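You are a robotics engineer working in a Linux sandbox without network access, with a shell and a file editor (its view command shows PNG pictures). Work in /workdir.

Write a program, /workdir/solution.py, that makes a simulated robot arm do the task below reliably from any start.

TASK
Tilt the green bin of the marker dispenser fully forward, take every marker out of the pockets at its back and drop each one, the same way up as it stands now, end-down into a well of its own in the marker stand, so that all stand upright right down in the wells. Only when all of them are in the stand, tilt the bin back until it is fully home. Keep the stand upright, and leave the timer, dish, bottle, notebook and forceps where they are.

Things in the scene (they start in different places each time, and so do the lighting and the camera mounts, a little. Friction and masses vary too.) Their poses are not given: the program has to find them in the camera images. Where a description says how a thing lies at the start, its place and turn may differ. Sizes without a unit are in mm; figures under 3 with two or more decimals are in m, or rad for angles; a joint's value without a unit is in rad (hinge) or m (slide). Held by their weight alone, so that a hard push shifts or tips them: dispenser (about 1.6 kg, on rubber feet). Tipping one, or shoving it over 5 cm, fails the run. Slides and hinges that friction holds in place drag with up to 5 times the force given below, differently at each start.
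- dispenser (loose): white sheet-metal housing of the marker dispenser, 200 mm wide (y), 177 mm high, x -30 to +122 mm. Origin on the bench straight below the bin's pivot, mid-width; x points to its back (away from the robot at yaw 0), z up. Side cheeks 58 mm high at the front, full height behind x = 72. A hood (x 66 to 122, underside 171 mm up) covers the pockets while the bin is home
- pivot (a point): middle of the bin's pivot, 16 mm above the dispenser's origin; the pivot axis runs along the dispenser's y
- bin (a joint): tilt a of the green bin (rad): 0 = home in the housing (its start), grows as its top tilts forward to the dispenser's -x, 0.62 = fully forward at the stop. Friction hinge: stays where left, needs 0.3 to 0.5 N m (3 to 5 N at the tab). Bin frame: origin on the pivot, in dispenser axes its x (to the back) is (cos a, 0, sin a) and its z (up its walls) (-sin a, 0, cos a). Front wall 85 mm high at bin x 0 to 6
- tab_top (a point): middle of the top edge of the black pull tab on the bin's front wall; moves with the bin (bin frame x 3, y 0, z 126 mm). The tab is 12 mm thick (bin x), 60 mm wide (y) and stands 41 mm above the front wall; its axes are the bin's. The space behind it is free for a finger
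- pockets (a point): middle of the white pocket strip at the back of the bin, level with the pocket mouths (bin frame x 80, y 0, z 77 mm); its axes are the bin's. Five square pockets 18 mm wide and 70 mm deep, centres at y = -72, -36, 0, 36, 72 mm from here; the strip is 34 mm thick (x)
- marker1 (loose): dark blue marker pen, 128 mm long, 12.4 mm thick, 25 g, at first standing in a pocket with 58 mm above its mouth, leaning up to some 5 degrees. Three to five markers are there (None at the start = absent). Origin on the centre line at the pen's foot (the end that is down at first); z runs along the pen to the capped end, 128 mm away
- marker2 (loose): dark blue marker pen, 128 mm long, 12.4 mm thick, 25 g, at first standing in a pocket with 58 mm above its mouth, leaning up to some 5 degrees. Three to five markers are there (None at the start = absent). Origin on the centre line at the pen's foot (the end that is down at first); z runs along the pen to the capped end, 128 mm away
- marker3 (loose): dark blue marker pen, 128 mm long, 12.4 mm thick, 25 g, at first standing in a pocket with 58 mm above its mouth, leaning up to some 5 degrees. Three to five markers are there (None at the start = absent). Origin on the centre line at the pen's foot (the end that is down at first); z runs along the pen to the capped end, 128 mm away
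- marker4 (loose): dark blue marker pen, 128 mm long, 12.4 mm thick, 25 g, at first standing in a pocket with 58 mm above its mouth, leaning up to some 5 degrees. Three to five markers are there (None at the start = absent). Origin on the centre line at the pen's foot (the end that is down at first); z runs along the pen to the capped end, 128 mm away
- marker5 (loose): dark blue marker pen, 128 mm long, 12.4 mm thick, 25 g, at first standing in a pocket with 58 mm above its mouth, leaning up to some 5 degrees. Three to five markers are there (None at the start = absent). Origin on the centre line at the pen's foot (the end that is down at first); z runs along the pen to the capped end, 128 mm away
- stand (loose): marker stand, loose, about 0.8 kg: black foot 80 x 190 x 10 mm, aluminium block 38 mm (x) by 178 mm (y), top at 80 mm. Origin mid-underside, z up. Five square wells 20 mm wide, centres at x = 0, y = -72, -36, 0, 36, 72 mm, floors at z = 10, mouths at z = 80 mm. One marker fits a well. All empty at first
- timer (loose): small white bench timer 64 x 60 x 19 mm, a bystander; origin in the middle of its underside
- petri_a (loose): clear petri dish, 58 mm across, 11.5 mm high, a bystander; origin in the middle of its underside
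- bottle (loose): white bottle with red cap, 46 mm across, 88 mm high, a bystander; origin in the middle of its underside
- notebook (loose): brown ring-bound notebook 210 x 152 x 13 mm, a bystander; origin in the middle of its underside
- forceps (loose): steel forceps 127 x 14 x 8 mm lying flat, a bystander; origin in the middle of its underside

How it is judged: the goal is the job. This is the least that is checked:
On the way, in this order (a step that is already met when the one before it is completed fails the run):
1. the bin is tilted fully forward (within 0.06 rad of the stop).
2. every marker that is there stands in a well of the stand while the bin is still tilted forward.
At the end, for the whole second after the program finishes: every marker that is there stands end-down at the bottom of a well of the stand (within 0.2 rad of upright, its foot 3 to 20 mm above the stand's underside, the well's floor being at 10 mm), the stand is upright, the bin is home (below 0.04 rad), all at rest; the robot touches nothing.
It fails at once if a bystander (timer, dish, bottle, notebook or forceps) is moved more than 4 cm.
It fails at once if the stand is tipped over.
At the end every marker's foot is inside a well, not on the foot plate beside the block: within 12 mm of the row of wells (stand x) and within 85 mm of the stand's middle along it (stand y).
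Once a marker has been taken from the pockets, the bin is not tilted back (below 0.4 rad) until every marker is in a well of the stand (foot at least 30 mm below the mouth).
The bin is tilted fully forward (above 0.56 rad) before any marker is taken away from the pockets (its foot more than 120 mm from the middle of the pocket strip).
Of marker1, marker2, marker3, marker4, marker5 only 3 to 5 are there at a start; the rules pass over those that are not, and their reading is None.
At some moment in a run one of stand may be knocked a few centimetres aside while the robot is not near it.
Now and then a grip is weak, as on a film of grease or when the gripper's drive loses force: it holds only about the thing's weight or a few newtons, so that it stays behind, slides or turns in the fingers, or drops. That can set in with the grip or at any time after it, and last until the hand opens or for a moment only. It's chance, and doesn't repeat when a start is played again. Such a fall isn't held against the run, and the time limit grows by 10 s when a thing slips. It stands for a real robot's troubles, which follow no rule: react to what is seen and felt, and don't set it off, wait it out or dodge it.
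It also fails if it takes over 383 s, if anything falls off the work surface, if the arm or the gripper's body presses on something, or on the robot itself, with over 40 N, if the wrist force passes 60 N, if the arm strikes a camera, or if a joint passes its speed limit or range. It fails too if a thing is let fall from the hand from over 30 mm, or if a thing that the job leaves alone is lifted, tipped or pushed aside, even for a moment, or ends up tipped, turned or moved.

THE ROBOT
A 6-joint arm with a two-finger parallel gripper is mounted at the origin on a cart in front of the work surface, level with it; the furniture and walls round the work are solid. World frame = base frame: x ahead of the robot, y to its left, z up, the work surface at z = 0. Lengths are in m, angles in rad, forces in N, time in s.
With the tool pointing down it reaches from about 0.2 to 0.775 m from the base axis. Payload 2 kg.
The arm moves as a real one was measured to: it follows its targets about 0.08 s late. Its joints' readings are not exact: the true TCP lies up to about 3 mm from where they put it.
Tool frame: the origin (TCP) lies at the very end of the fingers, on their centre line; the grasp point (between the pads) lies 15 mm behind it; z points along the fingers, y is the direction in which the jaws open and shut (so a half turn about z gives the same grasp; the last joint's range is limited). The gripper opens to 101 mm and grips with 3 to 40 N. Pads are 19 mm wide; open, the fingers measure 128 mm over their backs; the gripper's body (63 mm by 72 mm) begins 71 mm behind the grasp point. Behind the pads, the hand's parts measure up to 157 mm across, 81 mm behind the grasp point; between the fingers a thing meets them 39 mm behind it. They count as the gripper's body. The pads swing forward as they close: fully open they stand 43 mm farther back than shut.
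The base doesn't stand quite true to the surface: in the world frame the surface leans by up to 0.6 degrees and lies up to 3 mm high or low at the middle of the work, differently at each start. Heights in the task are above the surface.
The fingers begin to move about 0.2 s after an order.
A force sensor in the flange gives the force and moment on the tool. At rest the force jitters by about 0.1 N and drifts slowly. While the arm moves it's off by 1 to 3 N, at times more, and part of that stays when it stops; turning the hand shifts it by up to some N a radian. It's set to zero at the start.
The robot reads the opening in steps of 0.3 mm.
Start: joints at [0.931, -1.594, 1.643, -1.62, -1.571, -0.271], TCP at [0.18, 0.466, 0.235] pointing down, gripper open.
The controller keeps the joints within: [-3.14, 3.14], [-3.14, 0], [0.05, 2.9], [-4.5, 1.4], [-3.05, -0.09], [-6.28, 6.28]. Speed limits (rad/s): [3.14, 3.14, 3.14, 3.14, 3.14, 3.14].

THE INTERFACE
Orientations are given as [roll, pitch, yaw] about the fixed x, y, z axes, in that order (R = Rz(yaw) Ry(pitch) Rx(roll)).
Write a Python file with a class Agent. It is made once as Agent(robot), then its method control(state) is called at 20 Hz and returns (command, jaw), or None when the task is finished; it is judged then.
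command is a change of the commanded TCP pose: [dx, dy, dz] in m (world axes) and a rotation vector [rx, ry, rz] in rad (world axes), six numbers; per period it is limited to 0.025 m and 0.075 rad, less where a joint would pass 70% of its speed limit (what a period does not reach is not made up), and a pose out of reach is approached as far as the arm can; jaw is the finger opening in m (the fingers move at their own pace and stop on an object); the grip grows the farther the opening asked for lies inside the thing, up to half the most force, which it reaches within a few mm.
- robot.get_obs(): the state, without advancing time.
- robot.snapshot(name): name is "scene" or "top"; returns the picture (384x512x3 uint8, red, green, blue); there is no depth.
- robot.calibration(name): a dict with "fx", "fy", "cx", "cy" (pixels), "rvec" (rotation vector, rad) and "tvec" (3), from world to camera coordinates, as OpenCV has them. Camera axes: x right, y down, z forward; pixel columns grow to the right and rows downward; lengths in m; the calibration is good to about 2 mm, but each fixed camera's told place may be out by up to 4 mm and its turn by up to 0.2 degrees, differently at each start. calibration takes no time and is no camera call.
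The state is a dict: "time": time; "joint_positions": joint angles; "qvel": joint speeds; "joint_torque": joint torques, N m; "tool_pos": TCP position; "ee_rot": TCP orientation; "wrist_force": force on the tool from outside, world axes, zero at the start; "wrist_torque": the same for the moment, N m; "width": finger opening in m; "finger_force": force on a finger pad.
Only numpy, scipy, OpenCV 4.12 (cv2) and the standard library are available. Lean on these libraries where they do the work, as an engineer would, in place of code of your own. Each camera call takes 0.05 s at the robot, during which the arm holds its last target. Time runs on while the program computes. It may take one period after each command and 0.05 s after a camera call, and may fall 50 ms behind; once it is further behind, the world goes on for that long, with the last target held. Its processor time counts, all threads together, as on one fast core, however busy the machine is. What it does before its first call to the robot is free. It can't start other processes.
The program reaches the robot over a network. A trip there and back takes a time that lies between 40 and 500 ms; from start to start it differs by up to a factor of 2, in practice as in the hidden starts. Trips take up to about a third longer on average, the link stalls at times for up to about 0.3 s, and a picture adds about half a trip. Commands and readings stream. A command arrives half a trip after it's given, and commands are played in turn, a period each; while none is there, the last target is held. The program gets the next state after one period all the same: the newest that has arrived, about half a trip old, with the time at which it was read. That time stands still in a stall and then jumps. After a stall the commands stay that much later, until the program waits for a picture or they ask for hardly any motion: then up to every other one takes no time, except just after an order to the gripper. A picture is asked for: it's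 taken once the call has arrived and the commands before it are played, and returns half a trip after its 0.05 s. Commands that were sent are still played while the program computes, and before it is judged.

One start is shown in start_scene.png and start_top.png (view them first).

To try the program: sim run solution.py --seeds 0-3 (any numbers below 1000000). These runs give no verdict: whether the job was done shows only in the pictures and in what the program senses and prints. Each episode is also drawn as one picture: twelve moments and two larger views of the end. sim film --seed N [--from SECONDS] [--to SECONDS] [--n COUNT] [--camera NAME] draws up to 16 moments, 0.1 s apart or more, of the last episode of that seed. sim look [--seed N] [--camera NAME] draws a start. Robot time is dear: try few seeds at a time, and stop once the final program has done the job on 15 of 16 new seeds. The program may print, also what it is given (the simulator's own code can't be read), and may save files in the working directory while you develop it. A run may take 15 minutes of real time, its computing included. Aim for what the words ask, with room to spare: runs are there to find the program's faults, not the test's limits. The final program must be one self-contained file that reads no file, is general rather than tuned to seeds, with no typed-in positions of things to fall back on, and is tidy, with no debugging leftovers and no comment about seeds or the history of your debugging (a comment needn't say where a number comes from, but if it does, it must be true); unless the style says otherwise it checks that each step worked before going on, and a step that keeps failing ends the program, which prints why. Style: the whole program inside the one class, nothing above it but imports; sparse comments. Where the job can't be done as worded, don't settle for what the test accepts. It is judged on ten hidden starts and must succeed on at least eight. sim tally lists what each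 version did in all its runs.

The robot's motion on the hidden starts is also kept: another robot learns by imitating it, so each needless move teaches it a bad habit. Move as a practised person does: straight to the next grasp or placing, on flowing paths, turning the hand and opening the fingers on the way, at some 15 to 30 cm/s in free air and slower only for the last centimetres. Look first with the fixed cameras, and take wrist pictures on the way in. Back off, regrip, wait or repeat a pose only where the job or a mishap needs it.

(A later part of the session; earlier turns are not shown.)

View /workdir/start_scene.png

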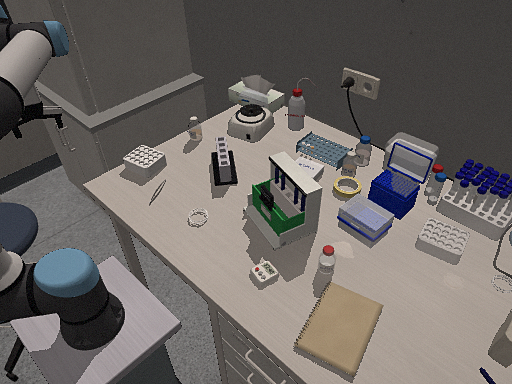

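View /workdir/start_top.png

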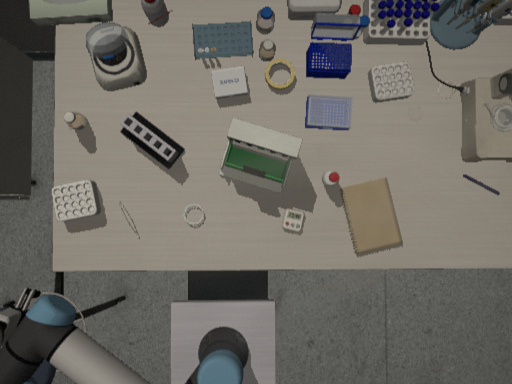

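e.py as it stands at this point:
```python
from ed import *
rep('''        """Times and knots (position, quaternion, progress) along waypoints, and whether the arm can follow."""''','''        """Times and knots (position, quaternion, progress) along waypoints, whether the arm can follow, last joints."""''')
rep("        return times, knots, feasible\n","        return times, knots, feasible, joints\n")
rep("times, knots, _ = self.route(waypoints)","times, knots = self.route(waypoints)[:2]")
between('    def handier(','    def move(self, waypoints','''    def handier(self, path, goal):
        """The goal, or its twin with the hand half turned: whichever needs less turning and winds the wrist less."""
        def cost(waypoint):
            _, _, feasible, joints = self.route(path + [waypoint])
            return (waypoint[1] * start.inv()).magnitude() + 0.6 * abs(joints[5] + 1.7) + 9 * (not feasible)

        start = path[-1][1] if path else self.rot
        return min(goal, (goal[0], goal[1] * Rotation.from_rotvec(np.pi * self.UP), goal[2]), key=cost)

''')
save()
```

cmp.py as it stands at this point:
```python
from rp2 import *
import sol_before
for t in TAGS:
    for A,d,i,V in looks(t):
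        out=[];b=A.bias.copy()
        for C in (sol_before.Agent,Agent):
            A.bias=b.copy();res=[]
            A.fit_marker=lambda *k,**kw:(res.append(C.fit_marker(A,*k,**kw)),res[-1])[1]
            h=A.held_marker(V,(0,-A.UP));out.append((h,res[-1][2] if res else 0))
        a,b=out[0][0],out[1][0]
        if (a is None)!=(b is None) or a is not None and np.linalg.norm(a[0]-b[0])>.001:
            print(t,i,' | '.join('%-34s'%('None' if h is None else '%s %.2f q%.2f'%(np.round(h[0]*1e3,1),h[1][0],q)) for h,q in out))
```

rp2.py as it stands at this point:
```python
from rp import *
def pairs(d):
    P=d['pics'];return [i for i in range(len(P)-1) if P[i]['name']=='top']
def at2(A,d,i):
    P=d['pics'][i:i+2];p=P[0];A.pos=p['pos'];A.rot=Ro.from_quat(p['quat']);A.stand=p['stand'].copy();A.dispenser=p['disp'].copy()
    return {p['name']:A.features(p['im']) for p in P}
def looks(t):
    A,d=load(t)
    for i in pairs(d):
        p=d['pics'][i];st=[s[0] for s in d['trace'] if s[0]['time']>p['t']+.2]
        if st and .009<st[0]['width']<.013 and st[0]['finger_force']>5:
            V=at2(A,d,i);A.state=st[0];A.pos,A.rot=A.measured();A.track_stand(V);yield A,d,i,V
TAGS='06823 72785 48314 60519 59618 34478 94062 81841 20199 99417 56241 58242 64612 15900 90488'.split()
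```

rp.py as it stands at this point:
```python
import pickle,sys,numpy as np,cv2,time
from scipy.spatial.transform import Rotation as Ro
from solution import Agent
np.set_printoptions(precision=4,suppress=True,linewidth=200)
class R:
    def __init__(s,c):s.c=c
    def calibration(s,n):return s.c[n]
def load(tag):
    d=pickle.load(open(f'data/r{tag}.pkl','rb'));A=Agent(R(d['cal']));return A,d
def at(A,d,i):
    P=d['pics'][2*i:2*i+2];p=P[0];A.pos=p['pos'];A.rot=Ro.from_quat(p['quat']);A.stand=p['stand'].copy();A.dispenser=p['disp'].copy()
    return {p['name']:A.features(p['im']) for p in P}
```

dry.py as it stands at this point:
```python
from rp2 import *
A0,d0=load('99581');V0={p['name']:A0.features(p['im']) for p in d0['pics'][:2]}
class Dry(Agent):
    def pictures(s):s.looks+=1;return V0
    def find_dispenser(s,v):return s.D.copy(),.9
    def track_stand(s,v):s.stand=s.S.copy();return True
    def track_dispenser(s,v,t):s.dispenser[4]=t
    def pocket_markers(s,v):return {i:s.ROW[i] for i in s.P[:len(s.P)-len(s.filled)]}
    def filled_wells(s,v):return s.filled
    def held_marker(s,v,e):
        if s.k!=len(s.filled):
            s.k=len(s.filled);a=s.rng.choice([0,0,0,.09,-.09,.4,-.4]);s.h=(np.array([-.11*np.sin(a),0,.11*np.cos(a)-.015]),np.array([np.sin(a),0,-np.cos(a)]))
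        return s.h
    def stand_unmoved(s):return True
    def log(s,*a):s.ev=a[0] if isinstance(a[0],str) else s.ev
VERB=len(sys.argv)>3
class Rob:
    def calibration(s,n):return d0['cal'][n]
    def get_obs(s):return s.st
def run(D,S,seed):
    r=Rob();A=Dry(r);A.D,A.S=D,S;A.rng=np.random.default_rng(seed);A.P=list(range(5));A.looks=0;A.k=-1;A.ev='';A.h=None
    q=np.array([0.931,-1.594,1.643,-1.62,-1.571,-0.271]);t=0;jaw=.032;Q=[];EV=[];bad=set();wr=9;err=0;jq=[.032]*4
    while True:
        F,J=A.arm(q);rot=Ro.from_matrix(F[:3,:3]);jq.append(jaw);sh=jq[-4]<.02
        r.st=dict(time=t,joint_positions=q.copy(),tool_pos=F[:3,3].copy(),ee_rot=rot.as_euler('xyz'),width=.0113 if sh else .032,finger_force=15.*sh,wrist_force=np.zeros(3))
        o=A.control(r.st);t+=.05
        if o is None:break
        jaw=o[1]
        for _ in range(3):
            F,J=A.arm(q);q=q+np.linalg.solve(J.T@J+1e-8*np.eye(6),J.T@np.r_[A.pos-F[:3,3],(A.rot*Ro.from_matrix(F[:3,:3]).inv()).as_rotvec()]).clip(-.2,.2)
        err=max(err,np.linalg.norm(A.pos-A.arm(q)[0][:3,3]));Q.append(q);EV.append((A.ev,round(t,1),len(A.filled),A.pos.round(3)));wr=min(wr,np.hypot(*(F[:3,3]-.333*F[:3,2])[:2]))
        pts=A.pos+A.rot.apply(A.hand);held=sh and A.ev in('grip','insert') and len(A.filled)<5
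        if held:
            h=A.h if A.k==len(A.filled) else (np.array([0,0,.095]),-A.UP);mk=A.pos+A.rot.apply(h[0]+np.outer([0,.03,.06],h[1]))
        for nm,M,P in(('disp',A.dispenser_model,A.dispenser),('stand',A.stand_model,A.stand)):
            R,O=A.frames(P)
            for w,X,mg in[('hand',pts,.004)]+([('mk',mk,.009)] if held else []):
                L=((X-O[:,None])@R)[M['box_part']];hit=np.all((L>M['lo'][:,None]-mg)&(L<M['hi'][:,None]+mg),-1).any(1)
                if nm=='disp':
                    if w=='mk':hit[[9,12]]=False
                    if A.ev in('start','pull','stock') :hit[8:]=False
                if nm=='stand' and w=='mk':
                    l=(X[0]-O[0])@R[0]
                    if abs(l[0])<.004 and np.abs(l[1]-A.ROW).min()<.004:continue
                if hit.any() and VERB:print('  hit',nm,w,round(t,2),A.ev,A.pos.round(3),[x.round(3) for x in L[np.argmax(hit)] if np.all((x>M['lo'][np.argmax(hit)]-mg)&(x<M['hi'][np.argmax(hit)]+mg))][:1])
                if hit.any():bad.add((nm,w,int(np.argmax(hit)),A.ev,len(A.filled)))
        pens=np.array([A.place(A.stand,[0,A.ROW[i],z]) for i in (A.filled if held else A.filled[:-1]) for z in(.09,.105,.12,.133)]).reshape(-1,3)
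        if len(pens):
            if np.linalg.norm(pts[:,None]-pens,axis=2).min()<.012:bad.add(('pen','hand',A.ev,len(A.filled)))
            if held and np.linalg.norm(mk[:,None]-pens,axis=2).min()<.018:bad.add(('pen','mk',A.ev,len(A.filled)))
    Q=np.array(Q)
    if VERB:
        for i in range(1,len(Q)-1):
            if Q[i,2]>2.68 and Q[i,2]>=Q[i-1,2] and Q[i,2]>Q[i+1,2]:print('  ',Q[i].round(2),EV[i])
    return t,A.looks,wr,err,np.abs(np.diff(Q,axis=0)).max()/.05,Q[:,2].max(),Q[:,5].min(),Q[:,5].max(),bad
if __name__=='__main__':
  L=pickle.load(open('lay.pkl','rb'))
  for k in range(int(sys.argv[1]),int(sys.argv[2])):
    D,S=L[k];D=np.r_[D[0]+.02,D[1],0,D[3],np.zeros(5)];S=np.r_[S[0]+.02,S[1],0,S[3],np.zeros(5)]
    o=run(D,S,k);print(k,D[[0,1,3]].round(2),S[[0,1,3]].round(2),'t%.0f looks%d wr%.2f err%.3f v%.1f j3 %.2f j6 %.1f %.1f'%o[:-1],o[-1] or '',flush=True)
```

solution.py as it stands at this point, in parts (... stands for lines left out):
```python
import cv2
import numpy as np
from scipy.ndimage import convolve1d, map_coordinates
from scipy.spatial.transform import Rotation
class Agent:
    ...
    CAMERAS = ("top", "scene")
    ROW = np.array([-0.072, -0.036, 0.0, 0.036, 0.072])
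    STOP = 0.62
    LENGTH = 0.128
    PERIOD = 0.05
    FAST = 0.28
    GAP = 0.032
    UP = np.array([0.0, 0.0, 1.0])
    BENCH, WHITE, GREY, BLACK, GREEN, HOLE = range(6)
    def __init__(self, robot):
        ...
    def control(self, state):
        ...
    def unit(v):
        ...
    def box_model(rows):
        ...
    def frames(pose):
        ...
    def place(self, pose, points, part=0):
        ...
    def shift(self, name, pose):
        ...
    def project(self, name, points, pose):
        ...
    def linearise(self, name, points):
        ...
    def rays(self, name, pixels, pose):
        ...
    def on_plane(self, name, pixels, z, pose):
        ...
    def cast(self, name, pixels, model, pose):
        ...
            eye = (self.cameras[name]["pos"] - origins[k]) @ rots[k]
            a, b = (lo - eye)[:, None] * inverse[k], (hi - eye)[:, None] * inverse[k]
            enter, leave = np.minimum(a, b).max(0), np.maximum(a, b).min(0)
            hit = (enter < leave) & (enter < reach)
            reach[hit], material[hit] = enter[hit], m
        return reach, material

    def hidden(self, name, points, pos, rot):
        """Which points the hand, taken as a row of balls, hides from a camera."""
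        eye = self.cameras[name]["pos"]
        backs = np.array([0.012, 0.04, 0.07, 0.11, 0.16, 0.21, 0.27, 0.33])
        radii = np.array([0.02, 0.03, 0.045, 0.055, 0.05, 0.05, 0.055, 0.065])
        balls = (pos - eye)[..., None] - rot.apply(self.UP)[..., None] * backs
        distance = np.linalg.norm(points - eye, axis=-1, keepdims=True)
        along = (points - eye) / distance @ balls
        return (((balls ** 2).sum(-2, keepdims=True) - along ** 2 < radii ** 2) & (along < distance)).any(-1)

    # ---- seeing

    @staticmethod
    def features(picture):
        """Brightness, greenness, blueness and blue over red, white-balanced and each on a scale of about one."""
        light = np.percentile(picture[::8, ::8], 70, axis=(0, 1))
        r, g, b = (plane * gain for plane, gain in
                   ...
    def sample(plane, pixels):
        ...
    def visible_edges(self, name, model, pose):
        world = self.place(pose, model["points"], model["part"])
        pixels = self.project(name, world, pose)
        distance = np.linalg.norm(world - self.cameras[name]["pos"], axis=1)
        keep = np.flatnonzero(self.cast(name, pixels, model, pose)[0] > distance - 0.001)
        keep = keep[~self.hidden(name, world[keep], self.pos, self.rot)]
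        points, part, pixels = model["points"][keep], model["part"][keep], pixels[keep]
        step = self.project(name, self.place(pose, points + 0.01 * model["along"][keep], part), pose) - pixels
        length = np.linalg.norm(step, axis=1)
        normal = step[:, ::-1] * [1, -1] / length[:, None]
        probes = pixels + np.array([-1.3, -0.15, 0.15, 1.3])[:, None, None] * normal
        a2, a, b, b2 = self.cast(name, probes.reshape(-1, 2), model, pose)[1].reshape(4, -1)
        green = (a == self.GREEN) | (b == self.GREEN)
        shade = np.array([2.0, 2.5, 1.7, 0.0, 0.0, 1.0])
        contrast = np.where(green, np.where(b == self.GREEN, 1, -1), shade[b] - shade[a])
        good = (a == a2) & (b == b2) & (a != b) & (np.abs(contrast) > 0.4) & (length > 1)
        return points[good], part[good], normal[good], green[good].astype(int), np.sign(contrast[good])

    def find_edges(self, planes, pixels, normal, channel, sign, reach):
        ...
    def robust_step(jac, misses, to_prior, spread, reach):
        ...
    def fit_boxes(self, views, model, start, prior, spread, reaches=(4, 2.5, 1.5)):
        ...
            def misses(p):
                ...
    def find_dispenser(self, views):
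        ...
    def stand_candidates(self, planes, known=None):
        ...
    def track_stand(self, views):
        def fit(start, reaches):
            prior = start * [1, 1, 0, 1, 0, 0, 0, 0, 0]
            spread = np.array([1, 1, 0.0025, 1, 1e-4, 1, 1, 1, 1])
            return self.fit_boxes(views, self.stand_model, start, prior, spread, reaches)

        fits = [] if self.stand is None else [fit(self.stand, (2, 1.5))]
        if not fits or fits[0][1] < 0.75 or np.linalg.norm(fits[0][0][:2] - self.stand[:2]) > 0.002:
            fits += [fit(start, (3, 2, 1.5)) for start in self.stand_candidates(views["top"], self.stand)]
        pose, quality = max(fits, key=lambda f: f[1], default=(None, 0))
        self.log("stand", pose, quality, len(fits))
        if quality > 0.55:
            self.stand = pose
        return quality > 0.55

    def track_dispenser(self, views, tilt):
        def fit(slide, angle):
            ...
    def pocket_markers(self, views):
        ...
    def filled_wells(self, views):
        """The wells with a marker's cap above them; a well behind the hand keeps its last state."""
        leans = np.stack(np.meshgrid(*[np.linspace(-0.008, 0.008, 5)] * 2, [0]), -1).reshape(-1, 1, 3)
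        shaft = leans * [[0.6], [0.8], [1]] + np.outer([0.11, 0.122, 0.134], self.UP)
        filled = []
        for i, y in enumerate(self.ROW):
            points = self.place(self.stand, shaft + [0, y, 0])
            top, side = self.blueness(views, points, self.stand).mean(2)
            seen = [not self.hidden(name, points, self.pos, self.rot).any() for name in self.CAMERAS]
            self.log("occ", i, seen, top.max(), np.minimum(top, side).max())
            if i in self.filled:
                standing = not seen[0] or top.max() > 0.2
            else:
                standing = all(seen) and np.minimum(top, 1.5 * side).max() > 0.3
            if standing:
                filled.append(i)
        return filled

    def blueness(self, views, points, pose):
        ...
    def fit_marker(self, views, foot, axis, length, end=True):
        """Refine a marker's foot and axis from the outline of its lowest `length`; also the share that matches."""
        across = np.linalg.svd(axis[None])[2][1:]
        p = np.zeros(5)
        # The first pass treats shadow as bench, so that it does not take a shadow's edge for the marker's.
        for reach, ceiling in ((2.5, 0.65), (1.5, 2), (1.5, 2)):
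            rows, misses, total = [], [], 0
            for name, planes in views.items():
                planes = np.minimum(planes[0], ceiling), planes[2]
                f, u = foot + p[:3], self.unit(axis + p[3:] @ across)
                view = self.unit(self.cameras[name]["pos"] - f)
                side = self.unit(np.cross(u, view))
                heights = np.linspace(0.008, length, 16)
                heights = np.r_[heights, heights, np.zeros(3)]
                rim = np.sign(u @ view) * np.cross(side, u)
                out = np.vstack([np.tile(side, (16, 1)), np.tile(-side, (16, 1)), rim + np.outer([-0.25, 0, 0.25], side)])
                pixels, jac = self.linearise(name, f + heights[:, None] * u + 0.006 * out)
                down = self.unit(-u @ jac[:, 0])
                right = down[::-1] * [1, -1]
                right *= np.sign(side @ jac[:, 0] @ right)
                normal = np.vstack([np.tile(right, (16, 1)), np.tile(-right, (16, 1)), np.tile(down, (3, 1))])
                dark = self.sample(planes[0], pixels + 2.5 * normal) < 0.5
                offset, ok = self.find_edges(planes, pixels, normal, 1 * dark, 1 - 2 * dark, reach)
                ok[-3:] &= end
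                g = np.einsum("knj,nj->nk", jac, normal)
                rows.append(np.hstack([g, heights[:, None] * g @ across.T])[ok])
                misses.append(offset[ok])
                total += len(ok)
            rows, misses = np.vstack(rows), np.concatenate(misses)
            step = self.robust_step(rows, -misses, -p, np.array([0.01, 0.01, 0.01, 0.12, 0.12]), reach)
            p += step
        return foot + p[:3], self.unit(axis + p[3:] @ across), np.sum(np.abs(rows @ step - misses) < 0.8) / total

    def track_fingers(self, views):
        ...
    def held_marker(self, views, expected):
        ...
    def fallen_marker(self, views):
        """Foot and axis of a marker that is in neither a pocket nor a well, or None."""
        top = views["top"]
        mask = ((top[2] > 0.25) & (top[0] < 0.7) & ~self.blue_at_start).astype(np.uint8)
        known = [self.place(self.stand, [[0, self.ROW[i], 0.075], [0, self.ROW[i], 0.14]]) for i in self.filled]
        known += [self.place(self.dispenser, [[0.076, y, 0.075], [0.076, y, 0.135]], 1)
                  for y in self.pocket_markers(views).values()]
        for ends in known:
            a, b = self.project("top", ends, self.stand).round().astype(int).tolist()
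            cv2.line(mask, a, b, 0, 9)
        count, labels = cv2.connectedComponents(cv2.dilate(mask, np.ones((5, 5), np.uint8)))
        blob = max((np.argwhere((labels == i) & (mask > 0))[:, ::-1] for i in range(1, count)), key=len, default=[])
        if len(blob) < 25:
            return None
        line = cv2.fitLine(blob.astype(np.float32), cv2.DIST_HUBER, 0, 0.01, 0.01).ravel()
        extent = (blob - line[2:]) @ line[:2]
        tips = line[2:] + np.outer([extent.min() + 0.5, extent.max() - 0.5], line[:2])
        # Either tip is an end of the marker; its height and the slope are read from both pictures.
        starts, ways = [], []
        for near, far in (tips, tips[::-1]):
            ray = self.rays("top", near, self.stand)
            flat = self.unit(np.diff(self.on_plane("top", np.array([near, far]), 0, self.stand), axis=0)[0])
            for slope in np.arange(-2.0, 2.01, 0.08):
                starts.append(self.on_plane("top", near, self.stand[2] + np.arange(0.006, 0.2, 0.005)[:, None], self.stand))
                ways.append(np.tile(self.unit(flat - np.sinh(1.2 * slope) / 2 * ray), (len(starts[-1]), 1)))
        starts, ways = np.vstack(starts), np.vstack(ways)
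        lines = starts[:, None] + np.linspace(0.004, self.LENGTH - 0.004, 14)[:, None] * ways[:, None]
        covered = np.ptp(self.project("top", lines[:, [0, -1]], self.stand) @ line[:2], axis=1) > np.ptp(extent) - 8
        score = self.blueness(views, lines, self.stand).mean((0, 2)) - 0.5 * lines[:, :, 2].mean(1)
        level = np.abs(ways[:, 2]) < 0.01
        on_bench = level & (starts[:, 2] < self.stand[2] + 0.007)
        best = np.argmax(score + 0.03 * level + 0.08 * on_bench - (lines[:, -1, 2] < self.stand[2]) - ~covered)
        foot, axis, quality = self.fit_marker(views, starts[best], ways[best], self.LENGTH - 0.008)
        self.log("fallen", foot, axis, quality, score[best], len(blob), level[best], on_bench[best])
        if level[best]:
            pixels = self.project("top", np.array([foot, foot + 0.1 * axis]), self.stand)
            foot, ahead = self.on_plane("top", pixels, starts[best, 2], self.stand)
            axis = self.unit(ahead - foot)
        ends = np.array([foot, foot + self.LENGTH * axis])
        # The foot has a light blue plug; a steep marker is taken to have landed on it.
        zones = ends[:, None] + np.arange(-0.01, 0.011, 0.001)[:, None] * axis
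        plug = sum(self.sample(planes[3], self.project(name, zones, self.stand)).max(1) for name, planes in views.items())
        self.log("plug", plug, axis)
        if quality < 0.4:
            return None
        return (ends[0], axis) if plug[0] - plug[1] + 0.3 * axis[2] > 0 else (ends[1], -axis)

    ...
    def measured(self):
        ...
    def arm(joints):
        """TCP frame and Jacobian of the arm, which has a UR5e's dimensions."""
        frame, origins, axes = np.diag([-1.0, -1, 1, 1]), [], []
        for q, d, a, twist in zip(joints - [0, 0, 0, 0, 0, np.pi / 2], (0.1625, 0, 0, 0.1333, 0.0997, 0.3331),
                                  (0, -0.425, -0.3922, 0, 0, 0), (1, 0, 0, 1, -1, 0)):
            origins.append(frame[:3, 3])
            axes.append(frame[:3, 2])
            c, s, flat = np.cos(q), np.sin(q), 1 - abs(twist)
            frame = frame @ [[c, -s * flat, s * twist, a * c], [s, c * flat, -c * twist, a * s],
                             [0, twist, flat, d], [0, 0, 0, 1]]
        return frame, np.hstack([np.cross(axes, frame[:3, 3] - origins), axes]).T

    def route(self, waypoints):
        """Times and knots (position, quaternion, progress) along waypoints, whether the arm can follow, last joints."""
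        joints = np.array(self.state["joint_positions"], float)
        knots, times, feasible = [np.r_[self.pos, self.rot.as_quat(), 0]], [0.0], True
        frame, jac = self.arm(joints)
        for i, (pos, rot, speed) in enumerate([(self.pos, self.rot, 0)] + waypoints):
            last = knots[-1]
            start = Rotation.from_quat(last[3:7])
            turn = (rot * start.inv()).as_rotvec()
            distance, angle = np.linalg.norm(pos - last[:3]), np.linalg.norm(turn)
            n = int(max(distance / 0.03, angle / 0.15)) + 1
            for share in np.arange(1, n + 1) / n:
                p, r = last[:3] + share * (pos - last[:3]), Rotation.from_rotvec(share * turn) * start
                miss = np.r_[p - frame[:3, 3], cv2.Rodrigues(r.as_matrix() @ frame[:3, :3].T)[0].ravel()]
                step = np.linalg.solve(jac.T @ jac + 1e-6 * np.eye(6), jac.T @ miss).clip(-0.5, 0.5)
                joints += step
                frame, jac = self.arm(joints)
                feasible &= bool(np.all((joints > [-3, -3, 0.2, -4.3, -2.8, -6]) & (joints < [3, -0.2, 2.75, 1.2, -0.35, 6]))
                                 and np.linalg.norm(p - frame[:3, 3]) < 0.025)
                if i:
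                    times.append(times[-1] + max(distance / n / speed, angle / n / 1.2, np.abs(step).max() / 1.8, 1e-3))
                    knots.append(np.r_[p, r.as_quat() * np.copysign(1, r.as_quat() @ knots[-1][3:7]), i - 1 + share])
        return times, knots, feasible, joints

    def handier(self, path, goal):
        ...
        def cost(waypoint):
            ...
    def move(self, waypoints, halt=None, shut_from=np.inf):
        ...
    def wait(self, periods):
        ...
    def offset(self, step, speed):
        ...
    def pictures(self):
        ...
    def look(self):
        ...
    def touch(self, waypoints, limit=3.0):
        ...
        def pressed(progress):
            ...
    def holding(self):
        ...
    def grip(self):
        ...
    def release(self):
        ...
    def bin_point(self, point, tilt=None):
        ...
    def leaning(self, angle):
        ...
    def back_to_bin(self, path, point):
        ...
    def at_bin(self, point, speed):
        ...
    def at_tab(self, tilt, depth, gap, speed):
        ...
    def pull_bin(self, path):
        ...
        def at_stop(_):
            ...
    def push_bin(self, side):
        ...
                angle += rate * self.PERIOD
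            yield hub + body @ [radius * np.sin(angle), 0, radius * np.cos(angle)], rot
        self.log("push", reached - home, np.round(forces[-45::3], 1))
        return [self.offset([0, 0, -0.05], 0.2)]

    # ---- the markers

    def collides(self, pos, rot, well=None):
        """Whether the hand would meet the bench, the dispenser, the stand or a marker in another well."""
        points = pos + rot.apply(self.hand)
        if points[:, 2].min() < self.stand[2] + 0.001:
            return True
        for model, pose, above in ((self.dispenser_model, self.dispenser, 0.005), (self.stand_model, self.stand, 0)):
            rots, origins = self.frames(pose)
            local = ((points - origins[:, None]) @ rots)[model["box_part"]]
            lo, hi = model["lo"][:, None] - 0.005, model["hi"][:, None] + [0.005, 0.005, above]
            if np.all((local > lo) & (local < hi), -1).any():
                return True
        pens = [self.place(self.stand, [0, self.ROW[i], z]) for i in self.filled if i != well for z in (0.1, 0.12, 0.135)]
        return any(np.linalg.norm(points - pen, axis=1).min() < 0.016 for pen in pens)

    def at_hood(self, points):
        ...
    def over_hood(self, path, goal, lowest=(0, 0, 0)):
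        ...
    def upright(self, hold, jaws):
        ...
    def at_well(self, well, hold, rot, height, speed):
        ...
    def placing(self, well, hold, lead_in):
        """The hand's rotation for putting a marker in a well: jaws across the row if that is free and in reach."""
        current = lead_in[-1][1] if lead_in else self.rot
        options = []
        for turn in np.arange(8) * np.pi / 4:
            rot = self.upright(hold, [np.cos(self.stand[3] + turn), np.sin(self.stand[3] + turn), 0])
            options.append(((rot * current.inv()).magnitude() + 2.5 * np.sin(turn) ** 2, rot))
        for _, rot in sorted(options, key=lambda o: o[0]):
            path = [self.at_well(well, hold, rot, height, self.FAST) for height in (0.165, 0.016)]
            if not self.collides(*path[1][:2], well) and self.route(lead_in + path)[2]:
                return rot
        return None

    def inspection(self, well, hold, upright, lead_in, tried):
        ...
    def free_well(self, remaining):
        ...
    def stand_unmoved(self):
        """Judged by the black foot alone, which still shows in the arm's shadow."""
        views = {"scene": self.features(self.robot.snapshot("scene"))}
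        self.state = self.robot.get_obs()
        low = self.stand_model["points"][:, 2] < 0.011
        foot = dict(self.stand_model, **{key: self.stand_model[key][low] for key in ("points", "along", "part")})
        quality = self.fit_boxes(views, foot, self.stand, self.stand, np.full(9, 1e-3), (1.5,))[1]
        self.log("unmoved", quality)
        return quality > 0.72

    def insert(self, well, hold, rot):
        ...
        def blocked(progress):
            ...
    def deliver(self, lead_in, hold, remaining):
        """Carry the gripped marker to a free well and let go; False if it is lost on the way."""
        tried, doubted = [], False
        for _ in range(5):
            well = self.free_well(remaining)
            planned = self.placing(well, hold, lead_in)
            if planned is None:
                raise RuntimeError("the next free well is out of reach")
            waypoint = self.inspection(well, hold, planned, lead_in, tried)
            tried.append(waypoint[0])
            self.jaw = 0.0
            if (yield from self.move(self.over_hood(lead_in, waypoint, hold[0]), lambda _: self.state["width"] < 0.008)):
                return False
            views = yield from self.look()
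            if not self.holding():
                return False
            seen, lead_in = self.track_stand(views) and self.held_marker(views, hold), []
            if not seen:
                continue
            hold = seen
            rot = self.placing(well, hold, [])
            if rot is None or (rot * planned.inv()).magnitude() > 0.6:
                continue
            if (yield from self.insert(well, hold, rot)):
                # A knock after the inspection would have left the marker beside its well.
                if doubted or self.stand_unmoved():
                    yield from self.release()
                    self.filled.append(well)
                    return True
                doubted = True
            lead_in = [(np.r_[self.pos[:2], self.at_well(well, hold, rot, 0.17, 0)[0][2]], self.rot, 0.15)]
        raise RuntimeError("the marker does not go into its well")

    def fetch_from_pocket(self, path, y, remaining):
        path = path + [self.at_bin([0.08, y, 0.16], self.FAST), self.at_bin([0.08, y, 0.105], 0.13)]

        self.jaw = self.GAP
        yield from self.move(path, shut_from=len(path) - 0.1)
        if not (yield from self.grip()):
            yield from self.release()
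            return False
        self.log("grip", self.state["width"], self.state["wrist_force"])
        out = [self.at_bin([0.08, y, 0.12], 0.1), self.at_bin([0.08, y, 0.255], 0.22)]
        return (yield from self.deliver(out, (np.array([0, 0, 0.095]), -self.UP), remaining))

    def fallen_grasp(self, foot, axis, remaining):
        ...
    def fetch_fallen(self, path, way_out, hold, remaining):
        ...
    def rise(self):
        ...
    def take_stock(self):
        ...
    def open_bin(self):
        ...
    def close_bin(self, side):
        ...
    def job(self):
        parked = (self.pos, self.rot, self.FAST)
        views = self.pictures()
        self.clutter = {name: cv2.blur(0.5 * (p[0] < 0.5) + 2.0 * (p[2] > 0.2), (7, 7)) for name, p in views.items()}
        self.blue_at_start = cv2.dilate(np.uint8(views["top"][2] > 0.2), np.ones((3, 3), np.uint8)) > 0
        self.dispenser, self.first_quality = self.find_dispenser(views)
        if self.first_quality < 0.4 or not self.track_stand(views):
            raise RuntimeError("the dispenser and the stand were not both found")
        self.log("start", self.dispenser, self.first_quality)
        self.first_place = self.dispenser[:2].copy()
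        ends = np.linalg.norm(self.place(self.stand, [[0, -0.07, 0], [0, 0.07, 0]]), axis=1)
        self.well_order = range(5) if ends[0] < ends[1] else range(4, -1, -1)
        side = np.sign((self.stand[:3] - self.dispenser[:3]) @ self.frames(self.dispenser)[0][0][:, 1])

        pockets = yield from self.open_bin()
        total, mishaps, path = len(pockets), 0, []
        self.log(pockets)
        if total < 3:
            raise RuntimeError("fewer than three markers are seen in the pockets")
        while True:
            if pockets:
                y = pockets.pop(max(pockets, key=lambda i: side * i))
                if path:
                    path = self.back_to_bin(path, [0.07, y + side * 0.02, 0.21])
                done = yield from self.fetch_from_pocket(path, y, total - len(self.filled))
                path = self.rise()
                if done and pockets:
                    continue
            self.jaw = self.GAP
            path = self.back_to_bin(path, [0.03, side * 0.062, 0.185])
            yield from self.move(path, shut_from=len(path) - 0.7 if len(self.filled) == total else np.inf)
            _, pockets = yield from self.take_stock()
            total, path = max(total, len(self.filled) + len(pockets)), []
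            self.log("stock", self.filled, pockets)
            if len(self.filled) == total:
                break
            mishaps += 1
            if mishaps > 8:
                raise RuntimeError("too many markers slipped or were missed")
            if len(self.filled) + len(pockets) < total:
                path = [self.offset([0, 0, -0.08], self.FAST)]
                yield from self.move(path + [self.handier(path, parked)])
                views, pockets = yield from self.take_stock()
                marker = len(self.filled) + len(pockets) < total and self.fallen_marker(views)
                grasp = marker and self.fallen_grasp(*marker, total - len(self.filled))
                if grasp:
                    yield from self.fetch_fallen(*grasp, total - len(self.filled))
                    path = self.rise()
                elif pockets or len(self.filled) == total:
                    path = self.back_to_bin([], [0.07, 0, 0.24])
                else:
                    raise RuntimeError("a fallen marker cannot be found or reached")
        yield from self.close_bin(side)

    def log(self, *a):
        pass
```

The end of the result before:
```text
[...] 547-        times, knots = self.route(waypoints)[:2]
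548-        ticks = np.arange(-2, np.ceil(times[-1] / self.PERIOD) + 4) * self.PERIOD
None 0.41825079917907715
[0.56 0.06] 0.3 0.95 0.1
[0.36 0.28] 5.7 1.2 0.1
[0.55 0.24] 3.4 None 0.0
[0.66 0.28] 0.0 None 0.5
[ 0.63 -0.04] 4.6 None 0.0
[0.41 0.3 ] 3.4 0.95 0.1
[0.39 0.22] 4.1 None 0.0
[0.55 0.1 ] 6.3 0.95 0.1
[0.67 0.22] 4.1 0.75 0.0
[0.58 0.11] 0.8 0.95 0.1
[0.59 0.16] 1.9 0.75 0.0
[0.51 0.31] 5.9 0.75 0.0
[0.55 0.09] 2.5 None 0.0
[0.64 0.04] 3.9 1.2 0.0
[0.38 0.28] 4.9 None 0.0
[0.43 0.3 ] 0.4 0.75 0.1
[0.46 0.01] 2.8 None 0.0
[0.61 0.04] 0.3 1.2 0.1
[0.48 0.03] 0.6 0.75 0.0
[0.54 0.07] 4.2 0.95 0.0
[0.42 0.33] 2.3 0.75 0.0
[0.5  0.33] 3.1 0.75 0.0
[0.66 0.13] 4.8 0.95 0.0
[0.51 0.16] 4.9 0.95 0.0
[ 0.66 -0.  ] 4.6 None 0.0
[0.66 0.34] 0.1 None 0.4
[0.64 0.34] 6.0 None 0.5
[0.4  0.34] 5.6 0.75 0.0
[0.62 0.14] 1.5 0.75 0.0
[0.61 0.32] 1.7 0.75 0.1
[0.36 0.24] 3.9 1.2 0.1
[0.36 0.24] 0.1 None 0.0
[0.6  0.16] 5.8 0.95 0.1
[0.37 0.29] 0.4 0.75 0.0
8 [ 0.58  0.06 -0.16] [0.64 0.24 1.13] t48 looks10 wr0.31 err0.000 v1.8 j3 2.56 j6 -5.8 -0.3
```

```bash
cd /workdir && cat ed.py; awk 'length>120{print FILENAME": "FNR": "$0}' solution.py; grep -n "self.log\|felt\|done" solution.py | cut -c1-110
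```

```text
s=open('solution.py').read()
def rep(a,b):
    global s
    assert s.count(a)==1,(s.count(a),a)
    s=s.replace(a,b)
def between(a,b,new):
    global s
    i=s.index(a);j=s.index(b,i);s=s[:i]+new+s[j:]
def save(): open('solution.py','w').write(s)
solution.py: 51:             (0.045, 0.045, 0.19), (0.045, 0.045, 0.24), (0.06, 0.06, 0.3)) for i in (-1, 1) for j in (-1, -0.5, 0.5, 1)])
solution.py: 366:                 out = np.vstack([np.tile(side, (16, 1)), np.tile(-side, (16, 1)), rim + np.outer([-0.25, 0, 0.25], side)])
solution.py: 400:                 offset, ok = self.find_edges(planes, pixels, normal, np.zeros(len(pixels), int), np.ones(len(pixels)), reach)
solution.py: 436:                 unlike = (light - np.median(light[:35])) / 0.2 + 1.4 * np.maximum(1 - blue / max(np.median(blue[:35]), 0.1), 0)
solution.py: 470:                 starts.append(self.on_plane("top", near, self.stand[2] + np.arange(0.006, 0.2, 0.005)[:, None], self.stand))
solution.py: 488:         plug = sum(self.sample(planes[3], self.project(name, zones, self.stand)).max(1) for name, planes in views.items())
solution.py: 529:                 feasible &= bool(np.all((joints > [-3, -3, 0.2, -4.3, -2.8, -6]) & (joints < [3, -0.2, 2.75, 1.2, -0.35, 6]))
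solution.py: 657:         self.log("pull", felt, np.round(forces[-45::3], 1), (self.measured()[0] - self.at_tab(self.STOP, 0.025, 0, 0)[0]) @ rot.apply([0, 1, 0]))
solution.py: 709:         pens = [self.place(self.stand, [0, self.ROW[i], z]) for i in self.filled if i != well for z in (0.1, 0.12, 0.135)]
solution.py: 720:         places, rots = pos + shares * (goal[0] - pos), Rotation.from_rotvec(shares * (goal[1] * rot.inv()).as_rotvec()) * rot
solution.py: 769:             cost += 1.5 * self.hidden(name, stand, places, rots).mean(1) + 3 * self.hidden(name, shafts, places, rots).mean(1)
solution.py: 830:             if (yield from self.move(self.over_hood(lead_in, waypoint, hold[0]), lambda _: self.state["width"] < 0.008)):
solution.py: 888:                 if any(self.collides(p, rot) for p in np.vstack([np.linspace(pos, above, 4), np.linspace(above, over, 7)])):
solution.py: 893:                 if self.route(way_in + way_out)[2] and self.placing(self.free_well(remaining), hold, way_in + way_out) is not None:
292:        self.log("stand", pose, quality, len(fits))
309:        self.log("disp", pose, quality)
338:            self.log("occ", i, seen, top.max(), np.minimum(top, side).max())
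405:        self.log("bias", bias, np.sum(np.abs(misses) < 0.6))
444:        self.log("held", foot, axis, quality, lengths[end], score[best])
480:        self.log("fallen", foot, axis, quality, score[best], len(blob), level[best], on_bench[best])
489:        self.log("plug", plug, axis)
656:        felt = yield from self.move(path + [self.at_tab(self.STOP + 0.12, 0.027, 0, 0.014)], at_stop)
657:        self.log("pull", felt, np.round(forces[-45::3], 1), (self.measured()[0] - self.at_tab(self.STOP, 0
677:        self.log("touch", (self.measured()[0] - spot) @ axis)
693:        self.log("push", reached - home, np.round(forces[-45::3], 1))
792:        self.log("unmoved", quality)
816:        self.log("insert", halted, depth, np.round(np.array(forces[::2]) - forces[0], 1))
860:        self.log("grip", self.state["width"], self.state["wrist_force"])
905:        self.log("fallen touch", self.pos - pos)
909:        self.log("grip", self.state["width"], self.state["wrist_force"])
956:        self.log("start", self.dispenser, self.first_quality)
964:        self.log(pockets)
972:                done = yield from self.fetch_from_pocket(path, y, total - len(self.filled))
974:                if done and pockets:
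981:            self.log("stock", self.filled, pockets)
```

```bash
cd /workdir && cat > e.py <<'E'
from ed import *
rep('''            (0.045, 0.045, 0.19), (0.045, 0.045, 0.24), (0.06, 0.06, 0.3)) for i in (-1, 1) for j in (-1, -0.5, 0.5, 1)])
        self.state = self.pos = self.rot = None
        self.dispenser = self.stand = self.firm_width = None
''','''            (0.045, 0.045, 0.19), (0.045, 0.045, 0.24), (0.06, 0.06, 0.3))
            for i in (-1, 1) for j in (-1, -0.5, 0.5, 1)])
        self.state = self.pos = self.rot = None
        self.dispenser = self.stand = self.well_order = self.drag = self.firm_width = None
        self.first_place = self.first_quality = self.clutter = self.blue_at_start = None
''')
rep('''                out = np.vstack([np.tile(side, (16, 1)), np.tile(-side, (16, 1)), rim + np.outer([-0.25, 0, 0.25], side)])
''','''                out = np.vstack([np.repeat([side, -side], 16, axis=0), rim + np.outer([-0.25, 0, 0.25], side)])
''')
rep("np.vstack([np.tile(right, (16, 1)), np.tile(-right, (16, 1)), np.tile(down, (3, 1))])","np.repeat([right, -right, down], [16, 16, 3], axis=0)")
rep('''                offset, ok = self.find_edges(planes, pixels, normal, np.zeros(len(pixels), int), np.ones(len(pixels)), reach)
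''','''                ones = np.ones(len(pixels), int)
                offset, ok = self.find_edges(planes, pixels, normal, 0 * ones, ones, reach)
''')
rep('''                unlike = (light - np.median(light[:35])) / 0.2 + 1.4 * np.maximum(1 - blue / max(np.median(blue[:35]), 0.1), 0)
''','''                paler = np.maximum(1 - blue / max(np.median(blue[:35]), 0.1), 0)
                unlike = (light - np.median(light[:35])) / 0.2 + 1.4 * paler
''')
rep('''        starts, ways = [], []
''','''        starts, ways, heights = [], [], self.stand[2] + np.arange(0.006, 0.2, 0.005)[:, None]
''')
rep('''near, self.stand[2] + np.arange(0.006, 0.2, 0.005)[:, None], self.stand))''','near, heights, self.stand))')
rep("(len(starts[-1]), 1)","(len(heights), 1)")
rep('''        plug = sum(self.sample(planes[3], self.project(name, zones, self.stand)).max(1) for name, planes in views.items())
''','''        plug = sum(self.sample(views[name][3], self.project(name, zones, self.stand)).max(1) for name in views)
''')
rep('''                feasible &= bool(np.all((joints > [-3, -3, 0.2, -4.3, -2.8, -6]) & (joints < [3, -0.2, 2.75, 1.2, -0.35, 6]))
                                 and np.linalg.norm(p - frame[:3, 3]) < 0.025)
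''','''                in_range = (joints > [-3, -3, 0.2, -4.3, -2.8, -6]) & (joints < [3, -0.2, 2.75, 1.2, -0.35, 6])
                feasible &= in_range.all() and np.linalg.norm(p - frame[:3, 3]) < 0.025
''')
rep("        felt = yield from self.move(path + [self.at_tab","        yield from self.move(path + [self.at_tab")
rep('self.log("pull", felt, ','self.log("pull", ')
rep('''        pens = [self.place(self.stand, [0, self.ROW[i], z]) for i in self.filled if i != well for z in (0.1, 0.12, 0.135)]
''','''        pens = [self.place(self.stand, [0, self.ROW[i], z]) for i in self.filled for z in (0.1, 0.12, 0.135)]
''')
rep("def collides(self, pos, rot, well=None):","def collides(self, pos, rot):")
rep("the stand or a marker in another well.","the stand or a marker standing in it.")
rep("self.collides(*path[1][:2], well)","self.collides(*path[1][:2])")
rep('''        places, rots = pos + shares * (goal[0] - pos), Rotation.from_rotvec(shares * (goal[1] * rot.inv()).as_rotvec()) * rot
''','''        places = pos + shares * (goal[0] - pos)
        rots = Rotation.from_rotvec(shares * (goal[1] * rot.inv()).as_rotvec()) * rot
''')
rep('''            cost += 1.5 * self.hidden(name, stand, places, rots).mean(1) + 3 * self.hidden(name, shafts, places, rots).mean(1)
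''','''            cost += 1.5 * self.hidden(name, stand, places, rots).mean(1)
            cost += 3 * self.hidden(name, shafts, places, rots).mean(1)
''')
rep('''            if (yield from self.move(self.over_hood(lead_in, waypoint, hold[0]), lambda _: self.state["width"] < 0.008)):
''','''            path = self.over_hood(lead_in, waypoint, hold[0])
            if (yield from self.move(path, lambda _: self.state["width"] < 0.008)):
''')
rep('''                if any(self.collides(p, rot) for p in np.vstack([np.linspace(pos, above, 4), np.linspace(above, over, 7)])):
''','''                if any(self.collides(p, rot) for p in [*np.linspace(pos, above, 4), *np.linspace(above, over, 7)]):
''')
rep('''                if self.route(way_in + way_out)[2] and self.placing(self.free_well(remaining), hold, way_in + way_out) is not None:
''','''                both = way_in + way_out
                if self.route(both)[2] and self.placing(self.free_well(remaining), hold, both) is not None:
''')
rep('''self.at_bin([0.08, y, 0.105], 0.13)]

''','''self.at_bin([0.08, y, 0.105], 0.13)]
''')
rep('''        if quality > 0.55:
            self.stand = pose
        return quality > 0.55
''','''        if quality <= 0.55:
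            return False
        if self.stand is not None and np.linalg.norm(pose[:2] - self.stand[:2]) > 0.01:
            print("The stand has been knocked aside.")
        self.stand = pose
        return True
''')
rep('''            if not seen:
                continue
            hold = seen
''','''            if not seen:
                print("The marker or the stand is not seen well; looking from elsewhere.")
                continue
            if np.linalg.norm(seen[0] - hold[0]) > 0.018:
                print("The marker has slipped in the fingers.")
            hold = seen
''')
rep('''                doubted = True
''','''                doubted = True
            print("The marker did not go into its well; lifting it again.")
''')
rep('''                if done and pockets:
                    continue
''','''                if not done:
                    print("The marker did not stay in the fingers.")
                elif pockets:
                    continue
''')
rep('''                if grasp:
''','''                if grasp:
                    print("Picking up a fallen marker.")
''')
rep('''        yield from self.close_bin(side)
''','''        yield from self.close_bin(side)
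        print(f"Done: {total} markers in the stand, bin at {self.dispenser[4]:.3f} rad.")
''')
save()
E
python3 e.py && cp solution.py master.py && sed -i 's/solution.py/master.py/g' ed.py mkdev.py && sed -i 's/from solution import/from master import/' rp.py && cat > strip.py <<'E'
s=open('master.py').read().replace('\n    def log(self, *a):\n        pass\n','')
open('solution.py','w').write(''.join(l for l in s.splitlines(True) if 'self.log(' not in l))
E
python3 strip.py; awk 'length>120' solution.py; grep -c log solution.py; python3 -m pyflakes solution.py; tail -5 solution.py; python3 dry.py 0 3; python3 cmp.py | head; sim run solution.py --seeds 20-23
```

```text
0
                    path = self.back_to_bin([], [0.07, 0, 0.24])
                else:
                    raise RuntimeError("a fallen marker cannot be found or reached")
        yield from self.close_bin(side)
        print(f"Done: {total} markers in the stand, bin at {self.dispenser[4]:.3f} rad.")
The marker has slipped in the fingers.
Done: 5 markers in the stand, bin at 0.000 rad.
0 [ 0.59 -0.05  0.03] [0.67 0.16 1.51] t49 looks10 wr0.30 err0.000 v1.8 j3 2.58 j6 -5.3 -0.3 
The marker has slipped in the fingers.
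The marker has slipped in the fingers.
Done: 5 markers in the stand, bin at 0.000 rad.
1 [ 0.54 -0.06  0.37] [0.54 0.21 1.45] t45 looks9 wr0.28 err0.000 v1.6 j3 2.55 j6 -3.2 -0.3 
The marker has slipped in the fingers.
Done: 5 markers in the stand, bin at 0.000 rad.
2 [ 0.52 -0.04  0.36] [0.51 0.25 1.68] t46 looks9 wr0.26 err0.000 v1.7 j3 2.60 j6 -3.4 -0.3 
The stand has been knocked aside.
48314 8 [-5.8  1.4 89.4] 0.07 q0.81        | [-2.2 -0.  94.1] 0.01 q0.79       
The stand has been knocked aside.
The stand has been knocked aside.
34478 4 [-0.2 -2.5 95.8] 0.01 q0.81        | [-1.8 -2.5 94.5] 0.08 q0.87       
81841 6 [ 0.  -0.9 95.6] -0.01 q0.84       | [ 13.5   6.1 106.7] -0.03 q0.87   
81841 14 [-8.8  6.6 80.9] -0.02 q0.96       | [-8.   7.1 82.1] -0.03 q0.81      
The stand has been knocked aside.
81841 18 [ 1.   0.2 97.9] -0.21 q0.74       | [ 21.7  11.6 115.7] -0.02 q0.56   
20199 14 None                               | [ 90.3   3.7 102.4] -0.59 q0.60   
seed 20: ran (48.72 s, 0.16 s of it while the program computed)
  peaks (forces smoothed over 0.04 s; joint_speed as a share of its limit): {'wrist_N': 28.11, 'joint_speed': 0.56}
  printed:
    Done: 4 markers in the stand, bin at 0.013 rad.
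seed 21: ran (53.58 s, 0.49 s of it while the program computed)
  peaks (forces smoothed over 0.04 s; joint_speed as a share of its limit): {'wrist_N': 33.31, 'joint_speed': 0.48}
  printed:
    The marker did not go into its well; lifting it again.
    The stand has been knocked aside.
    Done: 4 markers in the stand, bin at 0.010 rad.
seed 22: ran (52.04 s, 0.16 s of it while the program computed)
  peaks (forces smoothed over 0.04 s; joint_speed as a share of its limit): {'wrist_N': 30.89, 'joint_speed': 0.57}
  printed:
    Done: 4 markers in the stand, bin at 0.023 rad.
seed 23: ran (59.45 s, 0.37 s of it while the program computed)
  peaks (forces smoothed over 0.04 s; joint_speed as a share of its limit): {'wrist_N': 22.07, 'joint_speed': 0.57}
  printed:
    The stand has been knocked aside.
    Done: 5 markers in the stand, bin at 0.011 rad.
seed 20 drawn, picture: /workdir/pics/film_38_20.png
seed 21 drawn, picture: /workdir/pics/film_38_21.png
seed 22 drawn, picture: /workdir/pics/film_38_22.png
seed 23 drawn, picture: /workdir/pics/film_38_23.png
4 run
```

```bash
cd /workdir && cat > ends.py <<'E'
import sys,glob,cv2,numpy as np,os
ims=[]
for s in sys.argv[1:]:
    f=max(glob.glob(f'pics/film_*_{s}.png'),key=os.path.getmtime);im=cv2.imread(f)[675:]
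    a=np.hstack([im[70:330,60:480],im[70:330,690:1110]]);cv2.putText(a,s,(5,20),0,.7,(0,255,255),2);ims.append(a)
ims+=[ims[0]*0]*(len(ims)%2)
cv2.imwrite('z1.png',np.vstack([np.hstack(ims[i:i+2]) for i in range(0,len(ims),2)]))
E
python3 ends.py 20 21 22 23; sim film --seed 22 --from 45 --to 52 --n 12 --camera scene
```

View /workdir/z1.png

```text
picture: /workdir/pics/part_3_22.png
```

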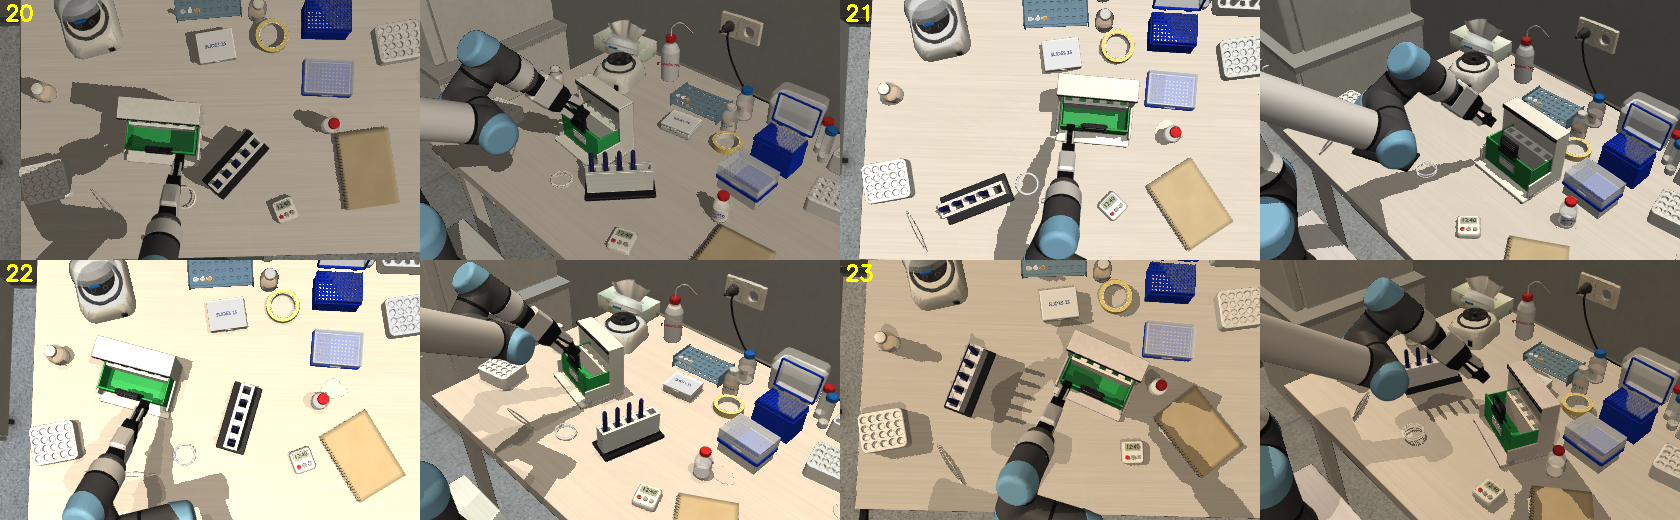

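```bash
cd /workdir && cp master.py sol_before.py && cat > e.py <<'E'
from ed import *
between('    def hidden(self','    # ---- seeing','''    def behind(self, name, points, balls, radii):
        eye = self.cameras[name]["pos"]
        balls = np.swapaxes(balls - eye, -1, -2)
        distance = np.linalg.norm(points - eye, axis=-1, keepdims=True)
        along = (points - eye) / distance @ balls
        return (((balls ** 2).sum(-2, keepdims=True) - along ** 2 < radii ** 2) & (along < distance)).any(-1)

    def behind_hand(self, name, points, pos, rot):
        backs = np.array([0.012, 0.04, 0.07, 0.11, 0.16, 0.21, 0.27, 0.33])
        radii = np.array([0.02, 0.03, 0.045, 0.055, 0.05, 0.05, 0.055, 0.065])
        return self.behind(name, points, pos[..., None, :] - backs[:, None] * rot.apply(self.UP)[..., None, :], radii)

    def behind_robot(self, name, points):
        _, shoulder, elbow, *wrist = self.arm(np.array(self.state["joint_positions"], float))[2]
        aside = wrist[1] - wrist[0]
        chain = np.array([shoulder + aside, elbow + aside, elbow, *wrist])
        balls = np.linspace(chain[:-1], chain[1:], 9).reshape(-1, 3)
        return self.behind(name, points, balls, 0.062) | self.behind_hand(name, points, self.pos, self.rot)

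''')
rep("self.hidden(name, world[keep], self.pos, self.rot)","self.behind_robot(name, world[keep])")
rep("self.hidden(name, points, self.pos, self.rot)","self.behind_robot(name, points)")
rep("self.hidden(name, stand,","self.behind_hand(name, stand,")
rep("self.hidden(name, shafts,","self.behind_hand(name, shafts,")
rep('"""TCP frame and Jacobian of the arm,','"""TCP frame, Jacobian and joint origins of the arm,')
rep("origins), axes]).T\n","origins), axes]).T, origins\n")
rep("        frame, jac = self.arm(joints)\n        for i,","        frame, jac, _ = self.arm(joints)\n        for i,")
rep("                frame, jac = self.arm(joints)\n","                frame, jac, _ = self.arm(joints)\n")
rep("a well behind the hand keeps","a well behind the robot keeps")
rep('''        quality = self.fit_boxes(views, foot, self.stand, self.stand, np.full(9, 1e-3), (1.5,))[1]
''','''        if len(self.visible_edges("scene", foot, self.stand)[0]) < 25:
            return True
        quality = self.fit_boxes(views, foot, self.stand, self.stand, np.full(9, 1e-3), (1.5,))[1]
''')
save()
E
python3 e.py; sed -i 's/F,J=A.arm(q)/F,J,_=A.arm(q)/g' dry.py; cat > oc.py <<'E'
from rp2 import *
import sol_before,io,contextlib
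ims=[]
for t in TAGS+['99581','46013','42500']:
    A,d=load(t);B=sol_before.Agent(R(d['cal']))
    for i in pairs(d)[1:]:
        p=d['pics'][i];st=[s[0] for s in d['trace'] if s[0]['time']>p['t']+.2]
        if not st:continue
        q=[]
        for X in (B,A):
            V=at2(X,d,i);X.state=st[0];X.pos,X.rot=X.measured();L=[];X.log=lambda *a:L.append(a)
            with contextlib.redirect_stdout(io.StringIO()):X.track_stand(V)
            q.append(L[0][2])
        if abs(q[0]-q[1])>.03 or q[1]<.7:
            print(t,i,np.round(q,2),(A.stand-B.stand)[:4]*1e3,'w',st[0]['width'])
            if len(ims)<4 and abs(q[0]-q[1])>.08:
                z=d['pics'][i+1]['im'][...,::-1].copy();px=np.indices((384,512))[::-1].reshape(2,-1).T
                m=A.behind_robot('scene',A.on_plane('scene',px,0,A.stand)).reshape(384,512);z[m]=z[m]//2+[0,0,100];ims.append(z)
cv2.imwrite('z1.png',np.hstack(ims))
E
python3 oc.py
```

View /workdir/z1.png

```text
81841 6 [0.57 0.77] [ 5.1891  3.9736 -0.7618 -2.273 ] w 0.01136
81841 10 [0.65 0.83] [ 5.3108  3.7995 -0.8992 -0.6197] w 0.011644000000000002
81841 18 [0.77 0.81] [-2.4272  3.2853 -0.0989  0.1084] w 0.01136
20199 6 [0.55 0.87] [-0.9865  1.8162 -0.1888  0.6917] w 0.011644000000000002
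20199 10 [0.59 0.85] [-0.027   2.9909 -0.5406  0.9376] w 0.011644000000000002
20199 14 [0.69 0.83] [-0.3371  0.4982 -0.0781  0.0776] w 0.011644000000000002
99417 10 [0.44 0.52] [0. 0. 0. 0.] w 0.01136
99417 18 [0.69 0.68] [-0.1157  0.1516  0.1308 -2.3239] w 0.01136
56241 8 [0.64 0.9 ] [-0.2035 -0.0441  0.0295  0.8114] w 0.01136
```

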